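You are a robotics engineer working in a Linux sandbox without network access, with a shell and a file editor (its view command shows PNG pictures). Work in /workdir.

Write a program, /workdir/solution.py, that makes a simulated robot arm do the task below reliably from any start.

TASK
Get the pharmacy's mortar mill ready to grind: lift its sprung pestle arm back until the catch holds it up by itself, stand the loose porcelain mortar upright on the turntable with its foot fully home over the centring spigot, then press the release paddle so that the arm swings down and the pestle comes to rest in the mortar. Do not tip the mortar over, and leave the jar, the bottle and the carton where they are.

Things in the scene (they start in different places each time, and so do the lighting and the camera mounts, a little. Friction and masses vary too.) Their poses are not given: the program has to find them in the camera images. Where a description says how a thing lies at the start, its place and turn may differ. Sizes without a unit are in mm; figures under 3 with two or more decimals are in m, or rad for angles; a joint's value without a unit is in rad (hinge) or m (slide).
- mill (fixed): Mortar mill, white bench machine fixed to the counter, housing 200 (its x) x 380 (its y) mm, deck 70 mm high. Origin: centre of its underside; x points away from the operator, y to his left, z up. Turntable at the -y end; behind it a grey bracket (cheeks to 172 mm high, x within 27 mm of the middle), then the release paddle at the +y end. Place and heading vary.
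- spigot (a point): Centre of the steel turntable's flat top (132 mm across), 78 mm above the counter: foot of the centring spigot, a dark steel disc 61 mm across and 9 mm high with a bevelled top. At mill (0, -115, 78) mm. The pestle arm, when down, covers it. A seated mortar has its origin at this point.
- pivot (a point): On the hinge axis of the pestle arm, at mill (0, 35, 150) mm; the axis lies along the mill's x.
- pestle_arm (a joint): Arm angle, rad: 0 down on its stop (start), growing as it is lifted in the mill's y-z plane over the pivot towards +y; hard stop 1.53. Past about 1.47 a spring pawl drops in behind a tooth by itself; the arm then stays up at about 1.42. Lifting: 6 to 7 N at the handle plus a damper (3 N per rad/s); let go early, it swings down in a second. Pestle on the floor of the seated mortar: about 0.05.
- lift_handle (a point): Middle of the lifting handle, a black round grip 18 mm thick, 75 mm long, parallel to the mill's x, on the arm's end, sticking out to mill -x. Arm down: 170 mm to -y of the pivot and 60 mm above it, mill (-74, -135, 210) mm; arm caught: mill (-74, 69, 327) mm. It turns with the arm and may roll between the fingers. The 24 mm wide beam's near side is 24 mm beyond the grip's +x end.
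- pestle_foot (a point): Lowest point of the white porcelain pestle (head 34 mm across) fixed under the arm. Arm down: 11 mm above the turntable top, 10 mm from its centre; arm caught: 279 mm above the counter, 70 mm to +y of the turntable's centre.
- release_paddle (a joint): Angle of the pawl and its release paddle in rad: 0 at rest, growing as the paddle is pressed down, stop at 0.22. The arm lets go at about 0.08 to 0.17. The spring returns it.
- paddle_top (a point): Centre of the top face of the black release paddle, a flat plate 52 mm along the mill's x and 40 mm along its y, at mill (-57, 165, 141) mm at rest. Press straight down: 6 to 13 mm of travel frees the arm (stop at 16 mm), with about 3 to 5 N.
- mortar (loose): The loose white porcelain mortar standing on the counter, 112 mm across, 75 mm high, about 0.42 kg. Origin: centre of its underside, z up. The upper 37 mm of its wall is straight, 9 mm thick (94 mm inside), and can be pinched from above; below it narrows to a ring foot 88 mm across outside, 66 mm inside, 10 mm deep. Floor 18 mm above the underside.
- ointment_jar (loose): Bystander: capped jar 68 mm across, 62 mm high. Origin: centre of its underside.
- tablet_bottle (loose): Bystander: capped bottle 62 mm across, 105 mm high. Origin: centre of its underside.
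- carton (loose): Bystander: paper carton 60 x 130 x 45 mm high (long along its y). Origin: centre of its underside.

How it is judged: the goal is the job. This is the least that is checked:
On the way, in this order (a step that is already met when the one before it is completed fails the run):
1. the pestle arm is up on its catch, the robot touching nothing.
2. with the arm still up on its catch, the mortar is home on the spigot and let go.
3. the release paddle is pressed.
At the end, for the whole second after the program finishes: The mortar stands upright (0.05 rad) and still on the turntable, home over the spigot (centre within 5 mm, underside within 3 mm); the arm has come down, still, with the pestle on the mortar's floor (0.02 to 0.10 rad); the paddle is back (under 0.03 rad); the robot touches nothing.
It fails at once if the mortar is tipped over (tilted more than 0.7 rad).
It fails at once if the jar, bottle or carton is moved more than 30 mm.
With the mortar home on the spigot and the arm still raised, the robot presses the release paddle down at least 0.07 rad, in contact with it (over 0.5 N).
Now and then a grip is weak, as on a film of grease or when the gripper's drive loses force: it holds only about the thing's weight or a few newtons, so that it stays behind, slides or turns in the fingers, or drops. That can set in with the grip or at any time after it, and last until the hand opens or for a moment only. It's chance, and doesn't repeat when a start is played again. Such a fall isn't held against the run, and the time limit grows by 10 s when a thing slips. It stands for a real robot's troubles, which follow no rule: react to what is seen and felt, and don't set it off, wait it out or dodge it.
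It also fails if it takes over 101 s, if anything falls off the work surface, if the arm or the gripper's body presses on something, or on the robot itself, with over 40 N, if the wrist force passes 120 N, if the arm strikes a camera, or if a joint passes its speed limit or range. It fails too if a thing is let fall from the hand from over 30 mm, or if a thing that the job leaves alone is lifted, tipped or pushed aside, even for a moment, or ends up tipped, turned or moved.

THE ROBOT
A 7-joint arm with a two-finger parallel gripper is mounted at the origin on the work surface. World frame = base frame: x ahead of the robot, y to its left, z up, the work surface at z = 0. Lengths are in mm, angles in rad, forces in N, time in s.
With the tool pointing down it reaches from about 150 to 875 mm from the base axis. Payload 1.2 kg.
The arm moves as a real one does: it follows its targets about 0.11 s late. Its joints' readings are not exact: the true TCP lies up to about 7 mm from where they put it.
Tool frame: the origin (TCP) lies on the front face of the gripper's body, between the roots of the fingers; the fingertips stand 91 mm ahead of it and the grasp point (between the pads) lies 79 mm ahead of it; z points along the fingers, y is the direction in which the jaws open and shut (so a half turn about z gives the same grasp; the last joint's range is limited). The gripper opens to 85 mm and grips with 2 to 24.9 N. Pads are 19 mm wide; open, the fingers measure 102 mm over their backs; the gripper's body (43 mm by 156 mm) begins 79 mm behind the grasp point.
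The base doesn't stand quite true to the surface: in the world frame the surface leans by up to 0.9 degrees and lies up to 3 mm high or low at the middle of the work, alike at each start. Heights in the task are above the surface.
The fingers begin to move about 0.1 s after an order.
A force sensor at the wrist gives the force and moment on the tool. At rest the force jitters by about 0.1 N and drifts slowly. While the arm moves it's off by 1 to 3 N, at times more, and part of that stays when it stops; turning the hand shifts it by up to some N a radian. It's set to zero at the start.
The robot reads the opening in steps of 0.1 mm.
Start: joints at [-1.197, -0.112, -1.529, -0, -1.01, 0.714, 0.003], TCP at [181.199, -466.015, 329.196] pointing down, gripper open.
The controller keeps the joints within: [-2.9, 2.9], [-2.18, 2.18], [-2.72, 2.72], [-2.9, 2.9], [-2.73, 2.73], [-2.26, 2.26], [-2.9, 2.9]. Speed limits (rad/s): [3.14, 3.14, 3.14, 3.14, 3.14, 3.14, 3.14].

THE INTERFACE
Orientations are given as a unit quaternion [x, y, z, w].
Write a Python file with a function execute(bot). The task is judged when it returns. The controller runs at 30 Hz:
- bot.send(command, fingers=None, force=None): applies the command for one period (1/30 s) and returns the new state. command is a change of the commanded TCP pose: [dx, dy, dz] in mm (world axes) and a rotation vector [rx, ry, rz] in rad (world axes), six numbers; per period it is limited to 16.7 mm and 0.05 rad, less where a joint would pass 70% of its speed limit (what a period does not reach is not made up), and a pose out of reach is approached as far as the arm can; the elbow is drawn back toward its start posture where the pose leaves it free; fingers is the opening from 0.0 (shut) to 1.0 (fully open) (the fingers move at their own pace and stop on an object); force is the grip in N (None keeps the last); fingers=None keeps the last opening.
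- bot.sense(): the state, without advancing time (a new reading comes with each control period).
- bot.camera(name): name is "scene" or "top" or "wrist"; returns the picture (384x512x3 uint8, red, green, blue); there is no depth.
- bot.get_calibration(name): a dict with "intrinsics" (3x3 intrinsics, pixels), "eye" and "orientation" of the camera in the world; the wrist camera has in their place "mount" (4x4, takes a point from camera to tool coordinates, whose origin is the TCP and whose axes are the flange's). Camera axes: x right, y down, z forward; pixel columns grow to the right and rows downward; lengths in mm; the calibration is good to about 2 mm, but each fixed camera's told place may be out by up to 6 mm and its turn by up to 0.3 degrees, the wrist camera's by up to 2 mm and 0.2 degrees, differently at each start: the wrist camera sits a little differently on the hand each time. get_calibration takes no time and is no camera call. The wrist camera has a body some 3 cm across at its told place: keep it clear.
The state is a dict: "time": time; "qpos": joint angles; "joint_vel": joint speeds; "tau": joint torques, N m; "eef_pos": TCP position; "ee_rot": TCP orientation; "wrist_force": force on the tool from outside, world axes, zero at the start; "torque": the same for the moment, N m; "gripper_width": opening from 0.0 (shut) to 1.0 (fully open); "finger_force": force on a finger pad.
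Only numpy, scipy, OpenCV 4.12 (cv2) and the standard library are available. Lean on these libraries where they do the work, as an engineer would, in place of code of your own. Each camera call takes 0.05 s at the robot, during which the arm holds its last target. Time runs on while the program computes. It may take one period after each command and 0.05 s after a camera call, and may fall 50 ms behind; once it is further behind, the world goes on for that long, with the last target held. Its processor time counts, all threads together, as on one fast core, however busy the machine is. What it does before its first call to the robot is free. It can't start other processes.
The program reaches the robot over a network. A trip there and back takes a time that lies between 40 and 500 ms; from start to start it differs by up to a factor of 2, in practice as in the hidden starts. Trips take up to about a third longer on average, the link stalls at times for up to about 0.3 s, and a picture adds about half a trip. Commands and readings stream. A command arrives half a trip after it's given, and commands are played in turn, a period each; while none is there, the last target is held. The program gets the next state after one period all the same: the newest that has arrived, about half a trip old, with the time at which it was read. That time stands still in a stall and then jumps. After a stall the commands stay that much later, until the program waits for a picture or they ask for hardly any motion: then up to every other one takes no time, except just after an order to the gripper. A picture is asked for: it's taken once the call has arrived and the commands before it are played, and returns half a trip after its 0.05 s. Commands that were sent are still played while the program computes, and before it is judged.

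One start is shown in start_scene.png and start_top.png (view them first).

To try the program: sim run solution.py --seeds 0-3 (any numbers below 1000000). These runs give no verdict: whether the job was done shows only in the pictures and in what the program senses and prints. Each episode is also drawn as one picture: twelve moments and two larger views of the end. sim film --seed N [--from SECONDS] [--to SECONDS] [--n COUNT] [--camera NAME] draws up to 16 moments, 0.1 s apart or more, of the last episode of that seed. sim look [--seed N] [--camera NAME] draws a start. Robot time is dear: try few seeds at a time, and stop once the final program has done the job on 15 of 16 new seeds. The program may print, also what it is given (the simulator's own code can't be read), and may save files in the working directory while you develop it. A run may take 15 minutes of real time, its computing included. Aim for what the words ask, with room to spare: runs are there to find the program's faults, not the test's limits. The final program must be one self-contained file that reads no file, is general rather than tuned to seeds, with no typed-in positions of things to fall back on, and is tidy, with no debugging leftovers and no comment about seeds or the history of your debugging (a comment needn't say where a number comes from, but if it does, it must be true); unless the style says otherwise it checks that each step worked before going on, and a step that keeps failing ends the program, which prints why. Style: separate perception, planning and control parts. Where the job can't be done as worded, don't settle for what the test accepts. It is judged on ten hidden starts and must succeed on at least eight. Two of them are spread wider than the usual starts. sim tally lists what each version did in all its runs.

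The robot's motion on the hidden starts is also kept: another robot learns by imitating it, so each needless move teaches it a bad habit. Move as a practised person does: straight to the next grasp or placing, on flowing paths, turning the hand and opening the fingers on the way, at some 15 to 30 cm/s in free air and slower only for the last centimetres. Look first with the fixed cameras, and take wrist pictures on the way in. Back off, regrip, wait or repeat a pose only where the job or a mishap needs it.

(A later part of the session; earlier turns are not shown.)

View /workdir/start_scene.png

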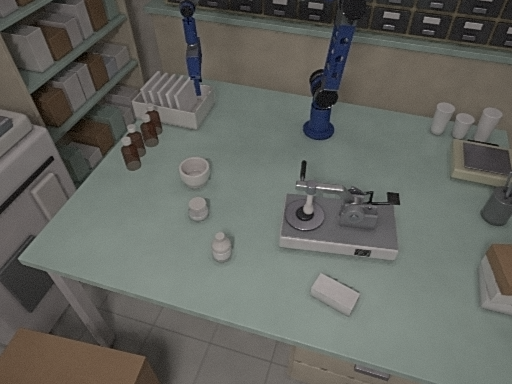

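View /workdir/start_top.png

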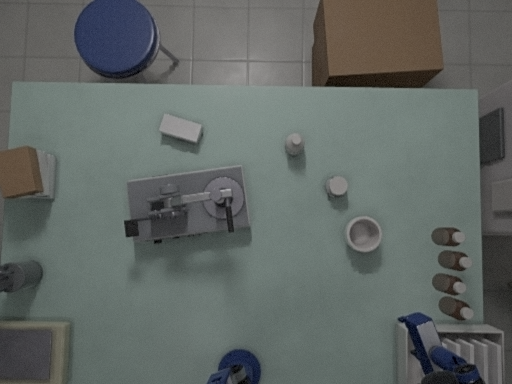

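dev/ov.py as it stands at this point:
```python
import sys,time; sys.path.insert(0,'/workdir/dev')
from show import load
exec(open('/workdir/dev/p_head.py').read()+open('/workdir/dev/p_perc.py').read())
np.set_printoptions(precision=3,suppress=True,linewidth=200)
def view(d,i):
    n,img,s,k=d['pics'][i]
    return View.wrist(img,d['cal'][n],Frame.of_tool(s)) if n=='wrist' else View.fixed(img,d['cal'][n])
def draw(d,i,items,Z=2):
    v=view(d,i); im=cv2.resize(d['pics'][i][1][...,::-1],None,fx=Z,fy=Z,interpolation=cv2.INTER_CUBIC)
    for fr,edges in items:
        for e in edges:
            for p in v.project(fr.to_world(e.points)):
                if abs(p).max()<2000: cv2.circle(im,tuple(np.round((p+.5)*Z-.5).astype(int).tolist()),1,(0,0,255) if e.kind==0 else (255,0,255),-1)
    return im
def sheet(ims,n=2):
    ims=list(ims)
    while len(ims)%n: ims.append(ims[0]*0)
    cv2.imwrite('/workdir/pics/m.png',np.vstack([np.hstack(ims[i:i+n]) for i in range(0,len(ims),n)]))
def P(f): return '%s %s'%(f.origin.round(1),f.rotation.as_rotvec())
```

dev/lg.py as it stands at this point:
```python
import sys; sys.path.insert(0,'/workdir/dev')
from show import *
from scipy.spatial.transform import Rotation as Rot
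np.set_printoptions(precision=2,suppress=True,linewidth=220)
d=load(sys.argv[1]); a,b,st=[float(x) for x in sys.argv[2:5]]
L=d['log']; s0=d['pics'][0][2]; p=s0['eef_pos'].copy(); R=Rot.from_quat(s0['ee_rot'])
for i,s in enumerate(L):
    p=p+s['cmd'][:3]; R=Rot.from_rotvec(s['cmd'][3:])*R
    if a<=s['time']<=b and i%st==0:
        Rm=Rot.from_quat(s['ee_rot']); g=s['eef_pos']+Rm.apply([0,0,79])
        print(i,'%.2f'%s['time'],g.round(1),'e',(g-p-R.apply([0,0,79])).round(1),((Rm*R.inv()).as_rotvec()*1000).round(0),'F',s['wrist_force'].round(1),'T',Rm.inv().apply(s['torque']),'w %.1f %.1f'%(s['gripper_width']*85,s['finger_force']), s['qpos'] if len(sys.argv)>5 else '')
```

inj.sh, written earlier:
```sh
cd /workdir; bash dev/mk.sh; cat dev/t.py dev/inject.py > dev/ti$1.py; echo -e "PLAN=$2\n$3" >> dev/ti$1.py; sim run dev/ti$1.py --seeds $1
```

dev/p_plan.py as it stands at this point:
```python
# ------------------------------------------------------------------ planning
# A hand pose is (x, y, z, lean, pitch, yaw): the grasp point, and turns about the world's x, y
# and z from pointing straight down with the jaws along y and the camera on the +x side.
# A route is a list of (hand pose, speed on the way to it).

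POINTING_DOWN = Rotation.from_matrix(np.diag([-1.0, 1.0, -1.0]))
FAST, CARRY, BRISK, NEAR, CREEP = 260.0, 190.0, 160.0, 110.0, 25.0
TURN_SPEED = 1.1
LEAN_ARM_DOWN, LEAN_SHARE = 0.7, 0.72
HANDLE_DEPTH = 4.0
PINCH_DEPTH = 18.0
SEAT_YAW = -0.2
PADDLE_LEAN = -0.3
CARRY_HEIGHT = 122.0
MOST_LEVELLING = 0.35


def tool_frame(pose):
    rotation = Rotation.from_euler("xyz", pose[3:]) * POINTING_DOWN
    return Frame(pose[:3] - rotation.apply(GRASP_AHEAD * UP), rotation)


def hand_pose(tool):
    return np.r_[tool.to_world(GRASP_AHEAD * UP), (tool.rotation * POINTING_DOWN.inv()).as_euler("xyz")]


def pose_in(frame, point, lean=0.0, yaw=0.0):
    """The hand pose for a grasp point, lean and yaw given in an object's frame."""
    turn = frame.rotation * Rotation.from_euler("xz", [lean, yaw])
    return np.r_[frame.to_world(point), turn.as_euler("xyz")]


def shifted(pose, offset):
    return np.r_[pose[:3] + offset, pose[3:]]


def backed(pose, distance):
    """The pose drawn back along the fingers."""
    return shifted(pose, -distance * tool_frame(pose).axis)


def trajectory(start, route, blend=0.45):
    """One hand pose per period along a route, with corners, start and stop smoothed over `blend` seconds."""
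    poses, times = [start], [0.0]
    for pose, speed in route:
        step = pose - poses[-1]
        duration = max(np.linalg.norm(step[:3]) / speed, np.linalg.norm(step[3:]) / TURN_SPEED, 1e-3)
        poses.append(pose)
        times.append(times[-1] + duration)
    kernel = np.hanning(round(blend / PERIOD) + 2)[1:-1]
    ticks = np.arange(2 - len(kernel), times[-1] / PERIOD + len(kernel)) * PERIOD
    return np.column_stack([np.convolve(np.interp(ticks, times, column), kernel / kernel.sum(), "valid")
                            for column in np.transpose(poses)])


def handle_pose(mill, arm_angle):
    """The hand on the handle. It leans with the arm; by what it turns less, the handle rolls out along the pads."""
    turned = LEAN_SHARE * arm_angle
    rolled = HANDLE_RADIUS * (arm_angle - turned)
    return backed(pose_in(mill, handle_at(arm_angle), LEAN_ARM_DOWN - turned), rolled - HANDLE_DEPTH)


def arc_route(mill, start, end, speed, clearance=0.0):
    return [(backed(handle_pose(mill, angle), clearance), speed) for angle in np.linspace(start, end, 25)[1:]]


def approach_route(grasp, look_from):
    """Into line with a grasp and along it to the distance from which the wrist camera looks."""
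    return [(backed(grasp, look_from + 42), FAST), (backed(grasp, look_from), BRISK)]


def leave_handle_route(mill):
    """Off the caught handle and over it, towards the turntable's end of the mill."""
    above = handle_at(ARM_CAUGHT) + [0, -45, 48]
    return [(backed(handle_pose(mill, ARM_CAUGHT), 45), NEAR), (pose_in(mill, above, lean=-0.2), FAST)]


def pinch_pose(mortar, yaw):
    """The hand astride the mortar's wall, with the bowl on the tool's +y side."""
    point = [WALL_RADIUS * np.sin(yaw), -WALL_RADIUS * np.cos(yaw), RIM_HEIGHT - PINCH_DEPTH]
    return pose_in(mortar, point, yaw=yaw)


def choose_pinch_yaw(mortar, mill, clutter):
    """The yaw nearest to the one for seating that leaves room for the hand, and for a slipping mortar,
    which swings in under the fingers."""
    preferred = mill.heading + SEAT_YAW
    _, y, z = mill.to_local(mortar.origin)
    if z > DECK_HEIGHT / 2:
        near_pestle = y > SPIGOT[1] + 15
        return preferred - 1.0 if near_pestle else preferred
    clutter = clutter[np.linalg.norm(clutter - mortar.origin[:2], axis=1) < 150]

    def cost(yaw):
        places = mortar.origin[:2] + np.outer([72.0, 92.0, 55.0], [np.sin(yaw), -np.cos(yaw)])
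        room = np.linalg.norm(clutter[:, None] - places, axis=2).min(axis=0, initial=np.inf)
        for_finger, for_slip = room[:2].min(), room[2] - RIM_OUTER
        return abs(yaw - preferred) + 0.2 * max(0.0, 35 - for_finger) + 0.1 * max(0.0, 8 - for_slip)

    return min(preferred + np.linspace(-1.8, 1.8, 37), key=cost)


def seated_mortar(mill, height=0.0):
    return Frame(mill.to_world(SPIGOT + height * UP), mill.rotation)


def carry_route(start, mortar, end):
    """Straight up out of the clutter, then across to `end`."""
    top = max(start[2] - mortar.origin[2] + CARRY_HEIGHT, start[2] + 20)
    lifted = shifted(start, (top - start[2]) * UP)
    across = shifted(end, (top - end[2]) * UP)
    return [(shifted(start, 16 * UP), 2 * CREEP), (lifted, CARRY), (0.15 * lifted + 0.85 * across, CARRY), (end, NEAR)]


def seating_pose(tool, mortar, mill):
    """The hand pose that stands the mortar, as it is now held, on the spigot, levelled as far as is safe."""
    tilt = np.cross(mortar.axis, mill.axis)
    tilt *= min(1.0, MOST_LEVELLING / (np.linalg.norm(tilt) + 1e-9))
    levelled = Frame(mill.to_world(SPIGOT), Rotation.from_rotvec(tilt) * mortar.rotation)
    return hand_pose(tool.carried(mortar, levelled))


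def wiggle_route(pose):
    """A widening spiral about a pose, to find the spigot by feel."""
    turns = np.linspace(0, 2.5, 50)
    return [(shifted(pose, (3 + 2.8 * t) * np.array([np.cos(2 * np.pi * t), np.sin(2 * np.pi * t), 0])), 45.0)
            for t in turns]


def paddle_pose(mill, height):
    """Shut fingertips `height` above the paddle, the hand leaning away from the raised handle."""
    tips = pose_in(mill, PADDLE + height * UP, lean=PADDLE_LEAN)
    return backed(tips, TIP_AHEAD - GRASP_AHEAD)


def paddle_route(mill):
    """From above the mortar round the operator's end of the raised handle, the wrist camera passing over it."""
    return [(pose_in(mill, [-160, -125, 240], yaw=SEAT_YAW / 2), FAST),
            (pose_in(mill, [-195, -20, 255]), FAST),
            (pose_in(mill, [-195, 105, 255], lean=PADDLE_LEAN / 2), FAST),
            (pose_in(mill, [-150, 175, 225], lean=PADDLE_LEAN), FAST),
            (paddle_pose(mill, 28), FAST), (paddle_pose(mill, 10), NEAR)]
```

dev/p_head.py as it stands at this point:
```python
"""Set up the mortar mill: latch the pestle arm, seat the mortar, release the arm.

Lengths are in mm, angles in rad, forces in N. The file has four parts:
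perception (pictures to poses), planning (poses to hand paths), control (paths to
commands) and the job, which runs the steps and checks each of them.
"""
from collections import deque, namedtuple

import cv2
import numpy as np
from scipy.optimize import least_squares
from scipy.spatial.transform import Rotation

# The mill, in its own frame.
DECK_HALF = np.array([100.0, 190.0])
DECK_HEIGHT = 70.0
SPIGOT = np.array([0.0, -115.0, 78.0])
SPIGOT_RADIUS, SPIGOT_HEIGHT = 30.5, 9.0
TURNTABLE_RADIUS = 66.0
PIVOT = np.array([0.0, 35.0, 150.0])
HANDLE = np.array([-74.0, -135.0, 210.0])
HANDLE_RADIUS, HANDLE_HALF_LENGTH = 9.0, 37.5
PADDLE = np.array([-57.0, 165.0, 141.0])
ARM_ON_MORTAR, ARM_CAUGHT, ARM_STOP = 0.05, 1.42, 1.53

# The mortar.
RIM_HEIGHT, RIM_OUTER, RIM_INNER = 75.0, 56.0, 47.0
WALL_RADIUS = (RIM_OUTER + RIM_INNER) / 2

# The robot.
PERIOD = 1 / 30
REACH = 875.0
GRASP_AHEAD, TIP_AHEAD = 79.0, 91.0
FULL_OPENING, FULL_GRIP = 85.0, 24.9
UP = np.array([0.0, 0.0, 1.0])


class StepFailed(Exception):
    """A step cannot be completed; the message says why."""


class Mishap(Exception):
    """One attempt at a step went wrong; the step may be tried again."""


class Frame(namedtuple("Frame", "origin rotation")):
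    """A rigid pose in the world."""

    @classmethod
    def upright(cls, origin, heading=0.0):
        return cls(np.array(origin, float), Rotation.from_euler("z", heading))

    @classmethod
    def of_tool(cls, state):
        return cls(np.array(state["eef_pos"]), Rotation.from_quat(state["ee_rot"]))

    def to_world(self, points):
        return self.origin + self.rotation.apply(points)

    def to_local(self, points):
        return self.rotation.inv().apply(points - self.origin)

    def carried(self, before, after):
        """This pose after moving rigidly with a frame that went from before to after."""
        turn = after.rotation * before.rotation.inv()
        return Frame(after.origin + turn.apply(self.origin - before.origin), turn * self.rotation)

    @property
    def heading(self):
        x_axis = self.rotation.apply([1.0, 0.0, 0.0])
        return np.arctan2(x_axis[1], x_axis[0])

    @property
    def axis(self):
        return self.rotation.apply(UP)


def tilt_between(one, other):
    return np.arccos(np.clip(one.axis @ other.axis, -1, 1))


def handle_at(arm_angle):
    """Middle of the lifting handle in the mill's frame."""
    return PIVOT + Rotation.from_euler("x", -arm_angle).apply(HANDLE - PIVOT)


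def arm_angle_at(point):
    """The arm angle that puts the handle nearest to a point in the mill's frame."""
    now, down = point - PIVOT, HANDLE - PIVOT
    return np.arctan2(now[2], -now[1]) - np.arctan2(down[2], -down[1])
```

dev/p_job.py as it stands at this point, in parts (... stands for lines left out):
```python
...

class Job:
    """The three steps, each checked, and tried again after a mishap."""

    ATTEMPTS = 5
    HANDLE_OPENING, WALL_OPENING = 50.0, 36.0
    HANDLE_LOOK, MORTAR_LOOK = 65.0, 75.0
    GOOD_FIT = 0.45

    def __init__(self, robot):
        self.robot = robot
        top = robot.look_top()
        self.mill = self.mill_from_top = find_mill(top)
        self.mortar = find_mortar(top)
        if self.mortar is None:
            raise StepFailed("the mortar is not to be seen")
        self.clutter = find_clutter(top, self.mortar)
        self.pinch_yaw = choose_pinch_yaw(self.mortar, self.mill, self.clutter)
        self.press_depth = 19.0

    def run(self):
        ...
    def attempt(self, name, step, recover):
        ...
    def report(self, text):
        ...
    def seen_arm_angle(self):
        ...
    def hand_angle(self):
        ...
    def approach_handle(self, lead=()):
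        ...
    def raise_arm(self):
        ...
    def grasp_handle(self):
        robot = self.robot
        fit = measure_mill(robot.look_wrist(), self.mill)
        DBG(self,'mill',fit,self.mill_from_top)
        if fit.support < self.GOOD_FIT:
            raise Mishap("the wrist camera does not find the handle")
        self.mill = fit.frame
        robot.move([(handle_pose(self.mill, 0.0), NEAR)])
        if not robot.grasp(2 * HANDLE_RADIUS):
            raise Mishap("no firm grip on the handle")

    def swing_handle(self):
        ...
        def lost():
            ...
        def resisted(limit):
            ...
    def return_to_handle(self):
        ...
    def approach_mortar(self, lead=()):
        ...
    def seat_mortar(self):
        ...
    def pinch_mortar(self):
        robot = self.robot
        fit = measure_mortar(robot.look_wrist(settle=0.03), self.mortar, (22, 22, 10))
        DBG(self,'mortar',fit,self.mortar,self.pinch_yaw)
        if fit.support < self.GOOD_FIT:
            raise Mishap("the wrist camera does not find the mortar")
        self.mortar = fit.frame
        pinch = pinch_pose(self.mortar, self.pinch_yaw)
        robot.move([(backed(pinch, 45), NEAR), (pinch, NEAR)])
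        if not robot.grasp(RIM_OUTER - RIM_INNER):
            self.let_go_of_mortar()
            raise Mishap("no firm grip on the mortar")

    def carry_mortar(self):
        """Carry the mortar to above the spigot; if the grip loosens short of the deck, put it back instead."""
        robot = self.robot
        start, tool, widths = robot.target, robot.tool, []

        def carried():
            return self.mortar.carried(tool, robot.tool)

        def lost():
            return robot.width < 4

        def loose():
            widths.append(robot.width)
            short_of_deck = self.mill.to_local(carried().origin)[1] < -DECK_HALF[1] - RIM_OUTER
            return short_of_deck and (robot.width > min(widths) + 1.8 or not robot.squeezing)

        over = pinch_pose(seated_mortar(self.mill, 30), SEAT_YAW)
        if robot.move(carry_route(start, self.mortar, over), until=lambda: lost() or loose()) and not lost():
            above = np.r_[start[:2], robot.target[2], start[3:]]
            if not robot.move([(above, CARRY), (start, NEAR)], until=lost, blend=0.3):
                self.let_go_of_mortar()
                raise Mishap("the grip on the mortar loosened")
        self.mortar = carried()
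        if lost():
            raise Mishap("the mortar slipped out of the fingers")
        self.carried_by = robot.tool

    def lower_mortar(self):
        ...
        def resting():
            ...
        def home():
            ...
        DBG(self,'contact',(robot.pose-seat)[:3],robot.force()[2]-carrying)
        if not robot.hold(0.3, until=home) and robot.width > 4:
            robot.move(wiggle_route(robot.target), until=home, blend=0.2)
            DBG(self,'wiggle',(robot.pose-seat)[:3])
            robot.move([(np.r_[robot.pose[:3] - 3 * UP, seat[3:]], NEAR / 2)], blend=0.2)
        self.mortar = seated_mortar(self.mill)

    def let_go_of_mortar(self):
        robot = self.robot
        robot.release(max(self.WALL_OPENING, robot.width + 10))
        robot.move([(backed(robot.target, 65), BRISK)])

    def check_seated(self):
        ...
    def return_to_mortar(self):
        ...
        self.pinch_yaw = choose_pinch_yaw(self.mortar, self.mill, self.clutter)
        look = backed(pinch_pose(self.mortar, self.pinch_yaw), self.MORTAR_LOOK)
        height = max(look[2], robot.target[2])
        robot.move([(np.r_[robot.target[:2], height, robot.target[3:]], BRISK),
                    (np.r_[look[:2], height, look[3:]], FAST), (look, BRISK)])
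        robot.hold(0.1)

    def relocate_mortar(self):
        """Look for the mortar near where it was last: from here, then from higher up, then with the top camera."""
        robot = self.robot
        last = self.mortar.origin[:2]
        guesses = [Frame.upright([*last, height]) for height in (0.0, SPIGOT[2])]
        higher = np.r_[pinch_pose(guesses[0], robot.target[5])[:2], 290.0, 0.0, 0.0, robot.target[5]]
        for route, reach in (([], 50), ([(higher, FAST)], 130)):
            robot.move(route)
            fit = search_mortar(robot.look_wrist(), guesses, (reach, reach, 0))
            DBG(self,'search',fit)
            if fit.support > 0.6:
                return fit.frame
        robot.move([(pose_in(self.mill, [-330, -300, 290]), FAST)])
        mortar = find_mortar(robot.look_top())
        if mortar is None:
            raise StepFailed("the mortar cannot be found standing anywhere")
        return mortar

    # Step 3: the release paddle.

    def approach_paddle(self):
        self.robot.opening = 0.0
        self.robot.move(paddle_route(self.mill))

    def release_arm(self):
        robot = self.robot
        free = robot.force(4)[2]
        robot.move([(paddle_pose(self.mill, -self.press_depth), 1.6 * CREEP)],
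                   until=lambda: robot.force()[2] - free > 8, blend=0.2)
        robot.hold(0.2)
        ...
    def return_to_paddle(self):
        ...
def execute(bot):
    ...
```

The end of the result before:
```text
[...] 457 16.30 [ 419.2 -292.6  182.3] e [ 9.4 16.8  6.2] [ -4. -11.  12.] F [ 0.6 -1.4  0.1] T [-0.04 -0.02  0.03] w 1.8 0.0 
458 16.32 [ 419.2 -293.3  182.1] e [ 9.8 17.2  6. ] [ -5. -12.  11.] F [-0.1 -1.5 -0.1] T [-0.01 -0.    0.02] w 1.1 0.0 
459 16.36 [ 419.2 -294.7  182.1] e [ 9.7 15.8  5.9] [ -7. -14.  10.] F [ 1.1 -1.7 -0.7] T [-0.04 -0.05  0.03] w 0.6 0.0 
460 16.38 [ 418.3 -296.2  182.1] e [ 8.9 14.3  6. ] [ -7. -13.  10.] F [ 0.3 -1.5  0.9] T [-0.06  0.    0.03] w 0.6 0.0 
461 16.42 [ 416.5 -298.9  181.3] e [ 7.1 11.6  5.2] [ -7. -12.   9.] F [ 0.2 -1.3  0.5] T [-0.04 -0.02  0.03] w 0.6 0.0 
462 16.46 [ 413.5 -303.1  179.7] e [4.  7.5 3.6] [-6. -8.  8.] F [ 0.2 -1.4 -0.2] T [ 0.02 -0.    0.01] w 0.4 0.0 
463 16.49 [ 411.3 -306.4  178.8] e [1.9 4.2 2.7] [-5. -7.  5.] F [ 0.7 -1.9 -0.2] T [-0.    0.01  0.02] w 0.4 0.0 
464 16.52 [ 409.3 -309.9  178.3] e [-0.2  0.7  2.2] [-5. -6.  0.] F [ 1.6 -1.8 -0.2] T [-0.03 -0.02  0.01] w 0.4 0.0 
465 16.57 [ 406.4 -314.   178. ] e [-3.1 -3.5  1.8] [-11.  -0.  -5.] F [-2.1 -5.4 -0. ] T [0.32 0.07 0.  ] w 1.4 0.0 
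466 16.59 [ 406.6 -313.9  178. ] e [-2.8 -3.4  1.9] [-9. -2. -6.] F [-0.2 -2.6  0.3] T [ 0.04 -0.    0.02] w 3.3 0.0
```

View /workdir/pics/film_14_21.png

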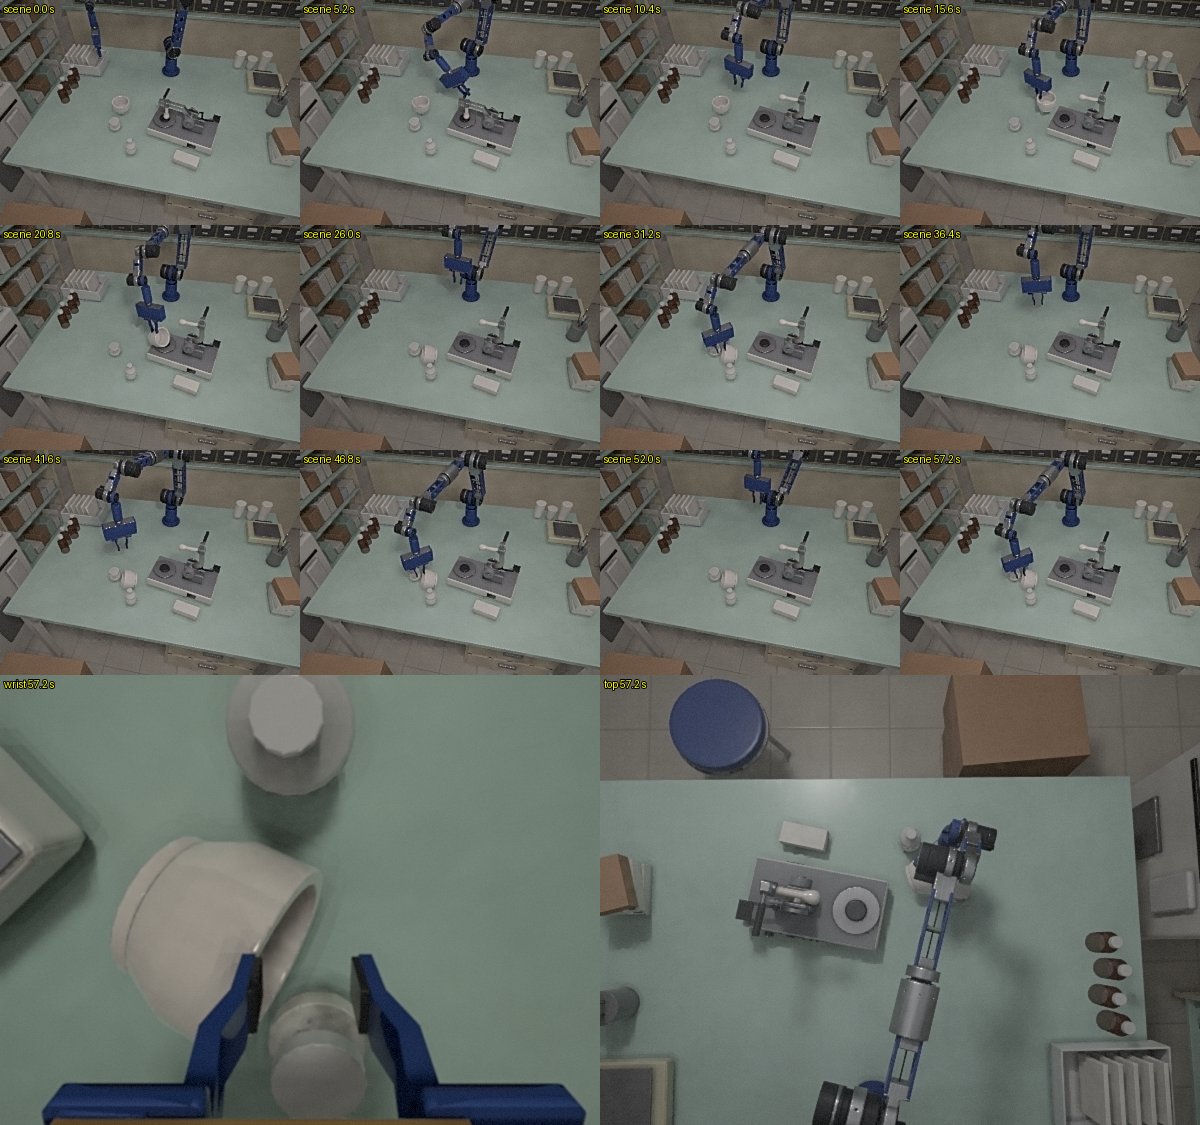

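```bash
cd /workdir/dev; python3 - <<'E'
from ov import *
for k in (6,8,9):
    d=load(k); v=np.array([s['joint_vel'] for s in d['log']]); i,j=np.unravel_index(abs(v).argmax(),v.shape); print(k,d['log'][i]['time'],j,v[i-4:i+4,j],d['log'][i]['qpos'])
E
python3 - <<'E'
s=open('p_plan.py').read()
i=s.index('def carry_route'); j=s.index('def wiggle_route')
s=s[:i]+'''def carry_route(start, mortar, end):
    """Straight up out of the clutter, gently at first, then across to `end`."""
    top = start[2] + max(CARRY_HEIGHT - mortar.origin[2], 25)
    lifted, across = (shifted(pose, (top - pose[2]) * UP) for pose in (start, end))
    return [(shifted(start, 16 * UP), 2 * CREEP), (lifted, CARRY), (0.15 * lifted + 0.85 * across, CARRY), (end, NEAR)]


def seating_pose(tool, mortar, mill):
    """The hand pose that stands the mortar, as it is now held, on the spigot, and the tilt that then remains."""
    levelled = Rotation.from_rotvec(np.cross(mortar.axis, mill.axis) / np.sinc(tilt_between(mortar, mill) / np.pi))
    pose = hand_pose(Frame(tool.origin, levelled * tool.rotation))
    pose[3:5] = np.clip(pose[3:5], -MOST_LEAN, MOST_LEAN)
    turned = mortar.carried(tool, tool_frame(pose))
    return shifted(pose, mill.to_world(SPIGOT) - turned.origin), tilt_between(turned, mill)


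'''+s[j:]
s=s.replace("MOST_LEVELLING = 0.35","MOST_LEAN = 0.65")
open('p_plan.py','w').write(s)
s=open('p_head.py').read()
s=s.replace("WALL_RADIUS =","FOOT_RADIUS = 44.0\nWALL_RADIUS =")
open('p_head.py','w').write(s)

s=open('p_job.py').read()
s=s.replace("    GOOD_FIT = 0.45\n","    MILL_FIT, RIM_FIT = 0.45, 0.55  # The least support of a fit that is believed.\n")
s=s.replace('''        if fit.support < self.GOOD_FIT:
            raise Mishap("the wrist camera does not find the handle")''','''        if fit.support < self.MILL_FIT:
            raise Mishap("the wrist camera does not find the handle")''')
i=s.index('    def carry_mortar'); j=s.index('    def let_go_of_mortar')
s=s[:i]+'''    def held_mortar(self):
        """Where the mortar is if it has not moved in the fingers since it was last seen."""
        return self.mortar.carried(self.tool_at_sighting, self.robot.tool)

    def mortar_lost(self):
        return self.robot.width < 4

    def check_held(self):
        if self.mortar_lost():
            self.mortar = self.held_mortar()
            raise Mishap("the mortar slipped out of the fingers")

    def carry_mortar(self):
        """Carry the mortar to above the spigot. If it sags, put it back, or, near the deck, go on higher."""
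        robot = self.robot
        start, rest, widths = robot.target, robot.force(), []

        def trouble():
            widths.append(robot.width)
            sagging = robot.width > min(widths) + 1.8 or not robot.squeezing
            return sagging or np.linalg.norm(robot.force() - rest) > 18

        over = pinch_pose(seated_mortar(self.mill, 30), SEAT_YAW)
        if not robot.move(carry_route(start, self.mortar, over), until=trouble):
            return
        self.check_held()
        if self.mill.to_local(self.held_mortar().origin)[1] < -DECK_HALF[1] - RIM_OUTER:
            self.put_back(start)
            raise Mishap("the grip on the mortar loosened")
        over = shifted(over, 50 * UP)
        clear = np.r_[robot.pose[:2], over[2], robot.target[3:]]
        robot.move([(clear, CARRY), (over, BRISK)], until=self.mortar_lost, blend=0.25)
        self.check_held()

    def put_back(self, pinch):
        """Stand the mortar down where it was picked up; hanging askew, it touches early."""
        robot = self.robot
        above = np.r_[pinch[:2], robot.target[2], pinch[3:]]
        if np.linalg.norm(above[:2] - robot.target[:2]) > 10:
            robot.move([(above, CARRY)], until=self.mortar_lost, blend=0.3)
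            self.check_held()
        carrying = robot.force()[2]
        robot.move([(pinch, 2.4 * CREEP)], until=lambda: robot.force()[2] - carrying > 5, blend=0.2)
        self.let_go_of_mortar()

    def line_up_mortar(self):
        """See the held mortar and the turntable in one picture; return the hand pose that seats it and its tilt then."""
        robot = self.robot
        view = robot.look_wrist()
        self.check_held()
        expected = self.held_mortar()
        held = measure_held_mortar(view, robot.tool, expected)
        DBG(self,'held',held,expected,robot.width)
        self.mortar = held.frame if held.support > self.RIM_FIT else expected
        self.tool_at_sighting = robot.tool
        view.hide_mortar(self.mortar)
        fit = measure_turntable(view, self.mill)
        DBG(self,'tt',fit,fit.frame.to_world(SPIGOT)-self.mill.to_world(SPIGOT))
        if fit.support > self.MILL_FIT:
            self.mill = fit.frame
        return seating_pose(robot.tool, self.mortar, self.mill)

    def lower_mortar(self):
        """Stand the mortar on the turntable. It is not let go while it rests on anything higher."""
        robot = self.robot
        for tries_left in (3, 2, 1, 0):
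            seat, tilt = self.line_up_mortar()
            needs_levelling = np.linalg.norm(seat[3:] - robot.target[3:]) > 0.15
            if needs_levelling and tries_left > 1:
                robot.move([(shifted(seat, 40 * UP), NEAR)], until=self.mortar_lost)
            elif self.touch_down(seat, tilt):
                self.mortar = seated_mortar(self.mill)
                return
            else:
                robot.move([(shifted(robot.target, 35 * UP), NEAR)], until=self.mortar_lost)
        raise StepFailed("the mortar does not go down onto the turntable")

    def touch_down(self, seat, tilt):
        """Lower until the weight is off, feeling for the spigot if need be; True if the mortar is down."""
        robot = self.robot
        carrying = robot.force(4)[2]
        low_edge = FOOT_RADIUS * np.sin(tilt)

        def height():
            return robot.pose[2] - seat[2] - low_edge

        def home():
            return height() < 4.0

        robot.move([(shifted(seat, (15 + low_edge) * UP), NEAR / 2), (shifted(seat, -8 * UP), CREEP)],
                   until=lambda: robot.force()[2] - carrying > 3.5 or self.mortar_lost(), blend=0.3)
        DBG(self,'contact',(robot.pose-seat)[:3],robot.force()[2]-carrying)
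        robot.hold(0.3, until=home)
        self.check_held()
        if not home() and height() < SPIGOT_HEIGHT + 6 and tilt < 0.1:
            robot.move(wiggle_route(robot.target), until=home, blend=0.2)
            DBG(self,'wiggle',(robot.pose-seat)[:3])
            robot.move([(np.r_[robot.pose[:3] - 3 * UP, seat[3:]], NEAR / 2)], blend=0.2)
        return height() < SPIGOT_HEIGHT + 6

'''+s[j:]
s=s.replace('''        if not robot.grasp(RIM_OUTER - RIM_INNER):
            self.let_go_of_mortar()
            raise Mishap("no firm grip on the mortar")
''','''        if not robot.grasp(RIM_OUTER - RIM_INNER):
            self.let_go_of_mortar()
            raise Mishap("no firm grip on the mortar")
        self.tool_at_sighting = robot.tool
''').replace("self.GOOD_FIT","self.RIM_FIT").replace("        self.press_depth = 19.0\n","        self.tool_at_sighting = None\n        self.press_depth = 19.0\n")
i=s.index('    def relocate_mortar'); j=s.index('    # Step 3')
s=s[:i]+'''    def relocate_mortar(self):
        """Look for the mortar near where it was last: from here, then from higher up, then with the top camera."""
        last = self.mortar.origin[:2]
        mortar = self.search_near(last, 60) or self.search_from_above(last)
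        if mortar is None:
            self.robot.move([(pose_in(self.mill, [-330, -300, 290]), FAST)])
            blob = find_mortar(self.robot.look_top())
            mortar = blob and self.search_from_above(blob.origin[:2])
        if mortar is None:
            raise StepFailed("the mortar is not to be found standing upright")
        return mortar

    def search_from_above(self, place):
        """From well above a place, or from as near to that as the raised pestle allows."""
        x, y, _ = self.mill.to_local(np.r_[place, 0])
        self.robot.move([(pose_in(self.mill, [x, min(y - WALL_RADIUS, -175), 290]), FAST)])
        return self.search_near(place, 130)

    def search_near(self, place, reach):
        guesses = [Frame.upright([*place, height]) for height in (0.0, SPIGOT[2])]
        fit = search_mortar(self.robot.look_wrist(), guesses, (reach, reach, 0))
        DBG(self,'search',fit)
        return fit.frame if fit.support > self.RIM_FIT + 0.05 else None

'''+s[j:]
open('p_job.py','w').write(s)
E
bash inj.sh 21 "{2:(2.9,2,False,.15)}"
```

```text
6 6.325 0 [0.91  0.917 0.939 0.947 0.949 0.948 0.946 0.944] [ 0.194 -0.095 -1.409  0.109 -1.046  0.779  0.097]
8 5.5417 6 [0.405 0.496 0.568 0.637 1.106 0.631 0.737 0.785] [-0.446 -0.091 -1.672  0.553 -1.06   0.701 -0.293]
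9 20.7583 6 [-0.394 -0.36  -0.459 -0.366 -1.082 -0.174 -0.882 -0.064] [-0.246 -0.004 -1.569 -0.    -0.935  0.638  0.319]
seed 21: ran (27.18 s, 0.17 s of it while the program computed)
  peaks (forces smoothed over 0.04 s; joint_speed as a share of its limit): {'wrist_N': 13.34, 'joint_speed': 0.3}
  printed:
       3.26 mill [577.1 144.6  -1.6][-0.001  0.    -0.214] s0.77 [574.1 155.5   0. ][-0.    -0.    -0.208]
       7.09 top 1.511 1.620 [-2.7 -7.5  2.7] 17.615
       11.57 angle 1.440
     11.6 s  raising the arm: done
       11.77 mortar [ 459.1 -262.9    1.8][-0. -0. -0.] s0.94 [ 459. -252.    0.][0. 0. 0.] -0.408
       17.07 held [551.2  33.8 141.8][-0.001  0.005 -0.012] s0.68 [551.5  33.3 156.3][-0.001  0.004 -0.012] 11.835
       17.07 tt [573.8 145.7  -0.6][-0.001  0.    -0.21 ] s0.95 [-2.8  1.   0.9]
       19.00 contact [ 1.2  1.2 -1.7] 4.038
       20.37 seated [550.2  32.3  79. ][-0.001 -0.    -0.21 ] s0.96 [ 0.5 -1.   1.5] 0.001
     20.4 s  seating the mortar: done
       24.33 paddle [  0.4   1.7 -16.7] 6.738
       25.85 angle 0.060
     25.9 s  releasing the arm: done
    saved 012_5347
seed 21 drawn, picture: /workdir/pics/film_15_21.png
1 run
```

```bash
cd /workdir/dev; python3 - <<'E'
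from ov import *
np.set_printoptions(precision=2)
for k in (6,8,9,7):
    d=load(k); L=d['log']; v=np.array([s['joint_vel'] for s in L]); t=np.array([s['time'] for s in L]); q=np.array([s['qpos'] for s in L])
    r=np.abs(v[1:-1]-(v[2:]+v[:-2])/2)
    print('run',k,r.max(0))
    for i in np.where(r.max(1)>.25)[0]+1: print('  %.2f'%t[i],r[i-1].argmax(),v[i],'w %.1f'%(L[i]['gripper_width']*85),L[i]['torque'])
E
python3 lg.py 9 19.3 21.2 1 q | cut -c1-200
```

```text
run 6 [0.26 0.14 0.12 0.25 0.23 0.24 1.26]
  8.47 6 [-0.07 -0.    0.01  0.11  0.01 -0.   -0.35] w 38.5 [0.33 0.14 0.03]
  8.49 6 [ 0.02  0.   -0.    0.   -0.    0.03  0.33] w 37.6 [0.59 0.32 0.04]
  8.53 6 [ 0.07  0.   -0.01 -0.04  0.04  0.02 -0.1 ] w 36.7 [ 0.45 -0.01  0.08]
  11.02 0 [-0.61  0.19  0.    0.08  0.12 -0.07 -0.51] w 36.1 [ 0.03 -0.02  0.07]
  14.57 6 [-0.    0.    0.    0.05 -0.01  0.07  0.19] w 10.0 [ 0.19 -0.1   0.05]
  14.61 6 [ 0.03  0.01 -0.   -0.1   0.03  0.   -0.81] w 8.9 [-0.14 -0.03  0.06]
  14.64 6 [ 0.02 -0.01 -0.01 -0.04 -0.01 -0.01  0.7 ] w 8.9 [-0.15 -0.02  0.06]
  14.68 6 [-0.01 -0.    0.    0.05 -0.   -0.04 -0.15] w 8.9 [-0.14  0.16  0.06]
  16.04 6 [ 0.32 -0.22 -0.26 -0.04 -0.1  -0.07  0.47] w 8.9 [-0.11 -0.03  0.04]
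  16.07 6 [ 0.31 -0.22 -0.26  0.03 -0.07 -0.09  0.12] w 8.9 [-0.17  0.02  0.06]
  17.81 6 [ 0.22  0.01 -0.    0.18  0.01 -0.01  0.04] w 8.9 [-0.15 -0.04  0.05]
  17.84 6 [ 0.17  0.02  0.   -0.14 -0.    0.03  0.43] w 8.9 [ 0.36 -0.1   0.04]
  17.88 6 [ 0.15  0.05  0.02 -0.15  0.01  0.03  0.04] w 8.9 [-0.24  0.02  0.05]
  21.11 6 [ 0.    0.01 -0.05  0.    0.08 -0.13  0.3 ] w 9.4 [-0.01  0.05  0.04]
  21.13 6 [ 0.    0.03 -0.06  0.01 -0.02 -0.3  -0.19] w 11.0 [0.03 0.01 0.03]
run 8 [0.1  0.04 0.09 0.36 0.15 0.22 0.47]
  5.54 6 [ 0.58 -0.29  0.28 -0.42 -0.    0.12  1.11] w 22.4 [-0.92 -0.28 -0.24]
  5.59 6 [ 0.66 -0.28  0.33 -0.55 -0.1  -0.02  0.63] w 41.6 [-0.85 -0.18 -0.08]
  6.22 3 [ 0.68  0.14  0.24 -0.17  0.07  0.11  0.54] w 0.6 [-0.1  -0.18 -0.02]
  18.68 6 [-0.   -0.    0.    0.   -0.   -0.   -0.37] w 10.2 [ 0.08 -0.12 -0.16]
  18.71 6 [ 0.    0.    0.    0.    0.   -0.    0.17] w 10.2 [ 0.1  -0.12 -0.08]
  19.38 6 [ 0.01 -0.14  0.21 -0.   -0.1   0.15 -0.49] w 15.7 [ 0.03 -0.06 -0.03]
  23.35 6 [ 0.02 -0.    0.   -0.05 -0.07 -0.04 -0.24] w 11.1 [ 0.08 -0.16 -0.01]
  23.38 6 [ 0.    0.   -0.    0.02  0.04  0.04  0.15] w 10.5 [-0.05 -0.04 -0.03]
  23.88 6 [-0.01 -0.01  0.02  0.   -0.08  0.09  0.38] w 10.5 [-0.17 -0.24 -0.01]
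run 9 [0.1  0.03 0.1  0.25 0.16 0.28 0.81]
  7.92 6 [-0.08 -0.    0.01  0.13  0.03  0.01 -0.14] w 38.5 [ 0.59  0.09 -0.02]
  7.96 6 [ 0.01  0.   -0.    0.02  0.03  0.04  0.3 ] w 37.3 [0.77 0.22 0.01]
  8.03 6 [ 0.07 -0.    0.03 -0.03 -0.02  0.07 -0.13] w 36.3 [ 0.23 -0.16  0.1 ]
  18.49 6 [-0.    0.    0.01 -0.01 -0.04 -0.05 -0.22] w 10.6 [ 0.03 -0.06 -0.01]
  19.86 6 [ 0.21 -0.08  0.1   0.02 -0.02  0.03  0.2 ] w 10.5 [-0.21  0.18  0.  ]
  19.89 6 [ 0.25 -0.07  0.06  0.03 -0.04 -0.09 -0.35] w 10.5 [-0.2   0.16 -0.01]
  20.73 6 [ 0.3   0.06  0.03  0.15  0.02 -0.01 -0.37] w 10.0 [-0.18  0.06 -0.08]
  20.76 6 [ 0.36  0.06  0.02 -0.05  0.02 -0.17 -1.08] w 8.9 [-0.19  0.   -0.08]
  20.78 6 [ 0.35  0.07  0.02  0.02  0.03  0.2  -0.17] w 8.9 [-0.19  0.16  0.08]
  20.82 6 [ 0.33  0.06  0.01 -0.03  0.07  0.02 -0.88] w 8.9 [-0.14  0.06  0.02]
  20.86 6 [ 0.24  0.07  0.01  0.02  0.03  0.02 -0.06] w 8.9 [ 0.23 -0.05  0.05]
  22.68 6 [-0.    0.01 -0.04 -0.01  0.06 -0.09  0.23] w 9.4 [0.36 0.39 0.02]
run 7 [0.21 0.1  0.06 0.41 0.13 0.19 0.9 ]
  1.47 3 [ 0.03 -0.04 -0.04  0.42 -0.01  0.12 -0.02] w 50.0 [ 0.08 -0.06 -0.01]
  1.53 3 [ 0.06 -0.03 -0.04 -0.26 -0.02 -0.17 -0.04] w 50.0 [-0.08  0.18  0.03]
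  1.60 6 [ 0.14 -0.07 -0.08  0.27 -0.11 -0.02  0.08] w 50.0 [-0.39  0.41  0.  ]
  8.27 6 [-0.02 -0.02 -0.03  0.05  0.1   0.04 -0.29] w 18.2 [ 1.07 -0.27 -0.02]
  8.53 6 [-0.05 -0.01 -0.   -0.   -0.02  0.01 -0.  ] w 41.0 [ 0.19  0.01 -0.04]
  8.57 6 [-0.03 -0.   -0.01  0.04  0.03 -0.02 -0.54] w 38.9 [ 0.65  0.28 -0.16]
  8.63 6 [ 0.07 -0.    0.01 -0.04  0.06  0.06  0.35] w 36.7 [ 0.35 -0.08 -0.02]
  8.67 6 [ 0.07 -0.    0.05 -0.02 -0.02  0.11 -0.1 ] w 36.3 [ 0.25 -0.06 -0.02]
  13.87 6 [ 0. -0. -0. -0.  0. -0. -0.] w 13.3 [ 0.02  0.02 -0.02]
  13.89 6 [ 0.    0.    0.   -0.02  0.01  0.18 -0.96] w 10.5 [0.05 0.15 0.28]
  13.93 6 [ 0.    0.01 -0.   -0.02  0.05 -0.03 -0.12] w 9.8 [ 0.06 -0.05 -0.09]
  15.20 6 [ 0.23 -0.25 -0.22  0.02 -0.1  -0.07  0.51] w 9.9 [-0.19  0.01 -0.01]
  15.40 6 [ 0.28 -0.2  -0.24 -0.   -0.07 -0.08 -0.  ] w 9.9 [-0.17  0.19 -0.01]
542 19.32 [ 459.8 -280.7   97.1] e [ -0.7  -0.6 -32.9] [-5.  4. -0.] F [ 0.7  0.3 -3.6] T [ 0.15 -0.05  0.01] w 10.5 25.3 [-0.54  0.05 -1.68 -0.   -0.88  0.54  0.65]
543 19.36 [ 460.1 -281.   103.5] e [ -0.4  -0.9 -32.8] [-6.  3. -0.] F [ 0.7  0.2 -3.3] T [ 0.14 -0.05  0.01] w 10.5 25.3 [-0.54  0.05 -1.67 -0.   -0.88  0.55  0.65]
544 19.39 [ 460.3 -281.1  110.1] e [ -0.3  -1.1 -32.5] [-6.  2. -0.] F [ 0.2  0.6 -3.4] T [ 0.16 -0.05 -0.  ] w 10.5 25.3 [-0.54  0.04 -1.66 -0.   -0.89  0.56  0.65]
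545 19.43 [ 460.2 -281.   116.8] e [ -0.4  -1.2 -32. ] [-6.  3. -1.] F [ 0.   0.6 -3.5] T [ 0.16 -0.03  0.01] w 10.5 25.3 [-0.54  0.04 -1.65 -0.   -0.89  0.56  0.65]
546 19.44 [ 460.1 -280.9  120. ] e [ -0.7  -1.6 -34.5] [-6.  3. -3.] F [-0.2  0.8 -3.1] T [ 0.14 -0.03  0.01] w 10.5 25.3 [-0.54  0.03 -1.65 -0.   -0.89  0.57  0.65]
547 19.44 [ 460.1 -280.9  120. ] e [ -1.1  -2.6 -39.8] [-6.  3. -7.] F [-0.2  0.8 -3.1] T [ 0.14 -0.03  0.01] w 10.5 25.3 [-0.54  0.03 -1.65 -0.   -0.89  0.57  0.65]
548 19.44 [ 460.1 -280.9  120. ] e [ -1.7  -4.2 -44.4] [ -6.   3. -13.] F [-0.2  0.8 -3.1] T [ 0.14 -0.03  0.01] w 10.5 25.3 [-0.54  0.03 -1.65 -0.   -0.89  0.57  0.65]
549 19.56 [ 460.7 -281.2  142.5] e [ -2.1  -6.7 -25.9] [ -7.   1. -20.] F [-0.2  0.1 -2.4] T [0.19 0.01 0.01] w 10.5 25.2 [-0.54  0.02 -1.62 -0.   -0.91  0.6   0.65]
550 19.59 [ 461.5 -281.6  147.6] e [ -2.5 -10.2 -23.8] [ -9.  -2. -32.] F [-0.1  0.2 -1. ] T [ 0.15 -0.   -0.01] w 10.5 25.2 [-0.54  0.02 -1.61 -0.   -0.91  0.6   0.65]
551 19.62 [ 462.5 -282.1  150.7] e [ -3.1 -14.4 -22.9] [-10.  -5. -47.] F [ 0.2 -0.4 -0.9] T [ 0.12 -0.04  0.01] w 10.5 25.2 [-0.54  0.01 -1.61 -0.   -0.91  0.6   0.65]
552 19.66 [ 463.1 -282.3  152.6] e [ -4.3 -19.2 -22.4] [-12.  -7. -67.] F [ 0.7 -0.7 -3.8] T [ 0.07 -0.15 -0.01] w 10.5 25.2 [-0.54  0.01 -1.6  -0.   -0.91  0.6   0.65]
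553 19.69 [ 462.6 -281.8  154.9] e [ -6.9 -23.7 -21. ] [-11.  -5. -92.] F [ 0.5 -1.1 -4.4] T [ 0.12 -0.2   0.05] w 10.5 25.3 [-0.54  0.01 -1.6  -0.   -0.92  0.61  0.65]
554 19.73 [ 461.3 -280.6  158.1] e [-10.3 -28.  -18.3] [  -9.   -1. -112.] F [ 0.4 -0.5 -4.6] T [ 0.18 -0.08 -0.  ] w 10.5 25.2 [-0.54  0.01 -1.6  -0.   -0.92  0.61  0.65]
555 19.76 [ 459.9 -278.9  162. ] e [-14.1 -32.  -14.5] [  -7.    5. -131.] F [-0.6 -0.  -2.8] T [0.29 0.06 0.01] w 10.5 25.2 [-0.54  0.01 -1.59 -0.   -0.92  0.62  0.65]
556 19.78 [ 459.5 -277.8  164.9] e [-16.9 -36.8 -11.6] [  -7.    8. -148.] F [-1.  -0.2 -3.8] T [ 0.28  0.08 -0.01] w 10.5 25.3 [-0.54  0.01 -1.59 -0.   -0.93  0.63  0.64]
557 19.82 [ 460.8 -276.2  169.6] e [-17.9 -41.   -6.9] [ -10.    6. -155.] F [-1.4 -1.4 -3.7] T [ 0.41 -0.07 -0.02] w 10.5 25.3 [-0.53  0.   -1.58 -0.01 -0.93  0.63  0.63]
558 19.86 [ 463.4 -273.6  172.9] e [-17.8 -44.3  -3.6] [ -12.    2. -176.] F [-0.9 -0.9 -3.4] T [ 0.25 -0.12 -0.  ] w 10.5 25.3 [-0.53  0.   -1.58 -0.01 -0.93  0.63  0.63]
559 19.89 [ 466.5 -270.3  175.5] e [-17.  -46.8  -1. ] [ -13.   -3. -185.] F [-0.6 -0.2 -3.5] T [ 0.23 -0.12  0.01] w 10.5 25.3 [-0.52 -0.   -1.57 -0.   -0.93  0.63  0.62]
560 19.93 [ 469.6 -266.   177.4] e [-16.3 -48.4   0.9] [ -14.   -7. -190.] F [ 1.7  0.2 -2.5] T [ 0.1  -0.15  0.02] w 10.5 25.2 [-0.51 -0.   -1.57 -0.   -0.93  0.63  0.61]
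561 19.96 [ 471.9 -260.7  178.7] e [-16.4 -49.    2.1] [ -13.   -8. -194.] F [ 0.6 -0.  -2.3] T [ 0.14 -0.13  0.02] w 10.5 25.3 [-0.5  -0.01 -1.57 -0.   -0.93  0.63  0.6 ]
562 19.99 [ 473.5 -254.8  179.2] e [-17.2 -49.    2.7] [ -11.   -6. -196.] F [-0.5  0.4 -3.4] T [ 0.18 -0.06 -0.01] w 10.5 25.3 [-0.49 -0.01 -1.57 -0.   -0.94  0.63  0.59]
563 20.02 [ 474.9 -248.3  179.8] e [-18.1 -48.3   3.3] [  -9.   -2. -198.] F [-0.3  0.5 -2.9] T [ 0.21 -0.04  0.01] w 10.5 25.3 [-0.48 -0.01 -1.57 -0.   -0.94  0.64  0.58]
564 20.06 [ 476.9 -241.8  180.3] e [-18.5 -47.7   3.7] [  -7.   -1. -195.] F [-1.2  0.2 -3.2] T [ 0.26  0.03 -0.  ] w 10.5 25.3 [-0.47 -0.01 -1.57 -0.   -0.94  0.64  0.56]
565 20.09 [ 480.1 -235.4  180.9] e [-17.7 -47.2   4.3] [  -5.   -3. -190.] F [-1.   0.1 -3.6] T [ 0.24  0.02 -0.04] w 10.5 25.3 [-0.45 -0.01 -1.57  0.   -0.94  0.64  0.54]
566 20.12 [ 483.6 -229.2  181.5] e [-16.6 -46.8   4.9] [  -5.   -6. -191.] F [ 0.8  0.7 -3.2] T [ 0.05  0.   -0.01] w 10.5 25.2 [-0.44 -0.01 -1.57  0.   -0.94  0.64  0.53]
567 20.15 [ 486.1 -224.8  181.9] e [-16.5 -48.3   5.3] [  -5.   -8. -198.] F [-0.4 -0.5 -2.8] T [ 0.2  -0.07 -0.01] w 10.5 25.2 [-0.43 -0.01 -1.57  0.   -0.94  0.64  0.52]
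568 20.19 [ 489.8 -217.2  182.2] e [-15.2 -46.6   5.7] [  -6.   -9. -198.] F [ 0.3  0.6 -3.4] T [ 0.12 -0.04  0.04] w 10.5 25.3 [-0.42 -0.01 -1.57  0.   -0.94  0.64  0.51]
569 20.22 [ 491.9 -212.7  182.4] e [-15.5 -48.    5.9] [  -6.  -10. -203.] F [-0.2  0.3 -3.1] T [ 0.19 -0.07  0.  ] w 10.5 25.3 [-0.41 -0.01 -1.57  0.   -0.94  0.64  0.5 ]
570 20.25 [ 494.4 -206.7  182.5] e [-15.4 -47.8   6. ] [  -5.  -11. -203.] F [-0.2  0.3 -2.9] T [ 0.12 -0.04  0.  ] w 10.5 25.3 [-0.39 -0.01 -1.57  0.   -0.94  0.64  0.49]
571 20.25 [ 494.4 -206.7  182.5] e [-17.7 -53.6   6. ] [  -5.  -11. -228.] F [-0.2  0.3 -2.9] T [ 0.12 -0.04  0.  ] w 10.5 25.3 [-0.39 -0.01 -1.57  0.   -0.94  0.64  0.49]
572 20.25 [ 494.4 -206.7  182.5] e [-20.1 -59.4   6.1] [  -5.  -11. -253.] F [-0.2  0.3 -2.9] T [ 0.12 -0.04  0.  ] w 10.5 25.3 [-0.39 -0.01 -1.57  0.   -0.94  0.64  0.49]
573 20.25 [ 494.4 -206.7  182.5] e [-22.4 -65.    6.2] [  -5.  -11. -277.] F [-0.2  0.3 -2.9] T [ 0.12 -0.04  0.  ] w 10.5 25.3 [-0.39 -0.01 -1.57  0.   -0.94  0.64  0.49]
574 20.25 [ 494.4 -206.7  182.5] e [-24.6 -70.5   6.4] [  -5.  -11. -300.] F [-0.2  0.3 -2.9] T [ 0.12 -0.04  0.  ] w 10.5 25.3 [-0.39 -0.01 -1.57  0.   -0.94  0.64  0.49]
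575 20.43 [ 505.5 -175.4  182.5] e [-15.6 -44.3   6.8] [  -4.   -9. -186.] F [ 0.8  0.3 -4.6] T [ 0.16 -0.05 -0.01] w 10.5 25.3 [-0.33 -0.01 -1.57  0.   -0.94  0.64  0.41]
576 20.46 [ 507.6 -169.6  182.6] e [-15.4 -43.4   7.4] [  -4.   -9. -183.] F [ 0.6  0.8 -3.9] T [ 0.15 -0.03 -0.02] w 10.5 25.3 [-0.32 -0.01 -1.57  0.   -0.94  0.64  0.4 ]
577 20.48 [ 509.  -165.3  182.5] e [-15.9 -43.5   8.2] [  -3.  -10. -188.] F [ 0.4  0.4 -2.5] T [ 0.23 -0.06 -0.02] w 10.5 25.3 [-0.31 -0.01 -1.57  0.   -0.94  0.64  0.39]
578 20.52 [ 510.2 -160.4  182.4] e [-16.3 -42.7   9. ] [  -1.   -9. -189.] F [ 0.3  3.  -2.5] T [-0.17  0.1  -0.05] w 10.5 25.2 [-0.31 -0.01 -1.57  0.   -0.94  0.64  0.39]
579 20.56 [ 510.6 -159.1  182.4] e [-17.4 -45.1  10.1] [  -5.   -8. -193.] F [-0.3  0.9 -3. ] T [ 0.25 -0.03 -0.01] w 10.5 25.4 [-0.3  -0.01 -1.57  0.   -0.94  0.64  0.38]
580 20.59 [ 511.3 -157.6  181.8] e [-18.1 -47.1  10.8] [  -7.   -7. -199.] F [ 0.2  0.4 -3.5] T [ 0.22 -0.04 -0.01] w 10.5 25.3 [-0.29 -0.01 -1.57 -0.   -0.94  0.64  0.38]
581 20.62 [ 512.3 -156.1  181.1] e [-18.5 -48.8  11.5] [ -12.   -6. -195.] F [-1.  -2.7 -3.3] T [ 0.52 -0.19  0.  ] w 10.5 25.2 [-0.29 -0.01 -1.57 -0.01 -0.94  0.64  0.36]
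582 20.66 [ 514.  -151.4  180.5] e [-17.9 -47.1  12.3] [ -12.   -6. -187.] F [-0.7 -0.8 -3.6] T [ 0.36 -0.14  0.04] w 10.5 25.3 [-0.28 -0.01 -1.57 -0.01 -0.94  0.64  0.35]
583 20.69 [ 516.3 -145.3  179.9] e [-16.6 -43.6  12.9] [ -10.   -6. -173.] F [-0.3  0.  -2.7] T [ 0.19 -0.06 -0.03] w 10.3 25.3 [-0.27 -0.01 -1.57 -0.01 -0.94  0.64  0.34]
584 20.73 [ 518.8 -138.2  179.4] e [-15.1 -38.8  13.5] [  -5.   -7. -163.] F [-0.7  0.6 -3.5] T [ 0.18 -0.05  0.08] w 10.0 25.3 [-0.26 -0.01 -1.57 -0.   -0.94  0.64  0.33]
585 20.76 [ 521.7 -132.3  178.9] e [-13.  -34.8  14. ] [  -5.   -9. -149.] F [-1.1  1.  -3.1] T [ 0.16 -0.1   0.08] w 8.9 25.8 [-0.25 -0.   -1.57 -0.   -0.94  0.64  0.32]
586 20.78 [ 523.2 -128.   178.4] e [-12.1 -32.   14.2] [  -5.   -8. -126.] F [ 0.7 -0.4 -4.1] T [ 0.25  0.04 -0.08] w 8.9 25.1 [-0.24 -0.   -1.57 -0.   -0.93  0.64  0.3 ]
587 20.82 [ 525.3 -120.4  177.4] e [-10.5 -25.5  13.7] [  -4.   -6. -113.] F [-0.1  1.2 -3.1] T [ 0.15 -0.01 -0.02] w 8.9 25.0 [-0.22  0.   -1.57  0.   -0.93  0.64  0.29]
588 20.86 [ 527.1 -115.2  176.5] e [ -9.  -21.   13.1] [ -2.  -6. -91.] F [ 0.3  3.3 -2.5] T [-0.23  0.07 -0.05] w 8.9 25.0 [-0.21  0.   -1.57  0.   -0.93  0.64  0.28]
589 20.89 [ 528.1 -111.9  175.3] e [ -8.2 -18.2  12.2] [ -3.  -5. -83.] F [-0.3  0.9 -3.5] T [ 0.19 -0.04 -0.02] w 8.9 25.0 [-0.21  0.   -1.57  0.   -0.93  0.64  0.28]
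590 20.92 [ 528.9 -109.8  174.4] e [ -7.4 -16.3  11.4] [ -4.  -4. -76.] F [-0.5  1.3 -3.2] T [ 0.17 -0.02 -0.03] w 8.9 25.0 [-0.2   0.01 -1.57  0.   -0.93  0.64  0.27]
591 20.96 [ 530.8 -106.5  172.8] e [ -5.6 -13.1   9.9] [ -4.  -5. -58.] F [-0.9  1.1 -3.4] T [ 0.17 -0.02 -0.01] w 8.9 25.0 [-0.19  0.01 -1.57 -0.   -0.93  0.64  0.26]
592 20.99 [ 532.5 -104.   171.7] e [ -3.8 -10.6   8.7] [ -5.  -6. -44.] F [-0.7  1.5 -2.8] T [ 0.16 -0.04 -0.02] w 8.9 25.0 [-0.19  0.01 -1.57 -0.   -0.93  0.63  0.25]
593 21.02 [ 534.1 -101.5  170.6] e [-2.2 -8.1  7.6] [ -5.  -7. -32.] F [-0.3  0.9 -2.7] T [ 0.17 -0.03 -0.02] w 8.9 25.0 [-0.18  0.01 -1.57 -0.   -0.92  0.63  0.25]
594 21.06 [535.7 -99.3 169.6] e [-0.7 -5.9  6.6] [ -5.  -9. -22.] F [-0.3  2.1 -3.1] T [ 0.06 -0.01 -0.02] w 8.9 25.0 [-0.18  0.02 -1.57 -0.   -0.92  0.63  0.24]
595 21.09 [537.  -97.9 168.8] e [ 0.7 -4.5  5.8] [ -5. -11. -12.] F [ 0.3  1.6 -3.3] T [ 0.13 -0.08 -0.04] w 8.9 25.0 [-0.18  0.02 -1.57 -0.   -0.92  0.63  0.23]
596 21.12 [537.9 -96.7 168.1] e [ 1.5 -3.3  5.1] [ -6. -11.  -7.] F [ 0.2  1.1 -3.1] T [ 0.15 -0.08 -0.03] w 8.9 25.0 [-0.17  0.02 -1.57 -0.   -0.92  0.63  0.23]
```

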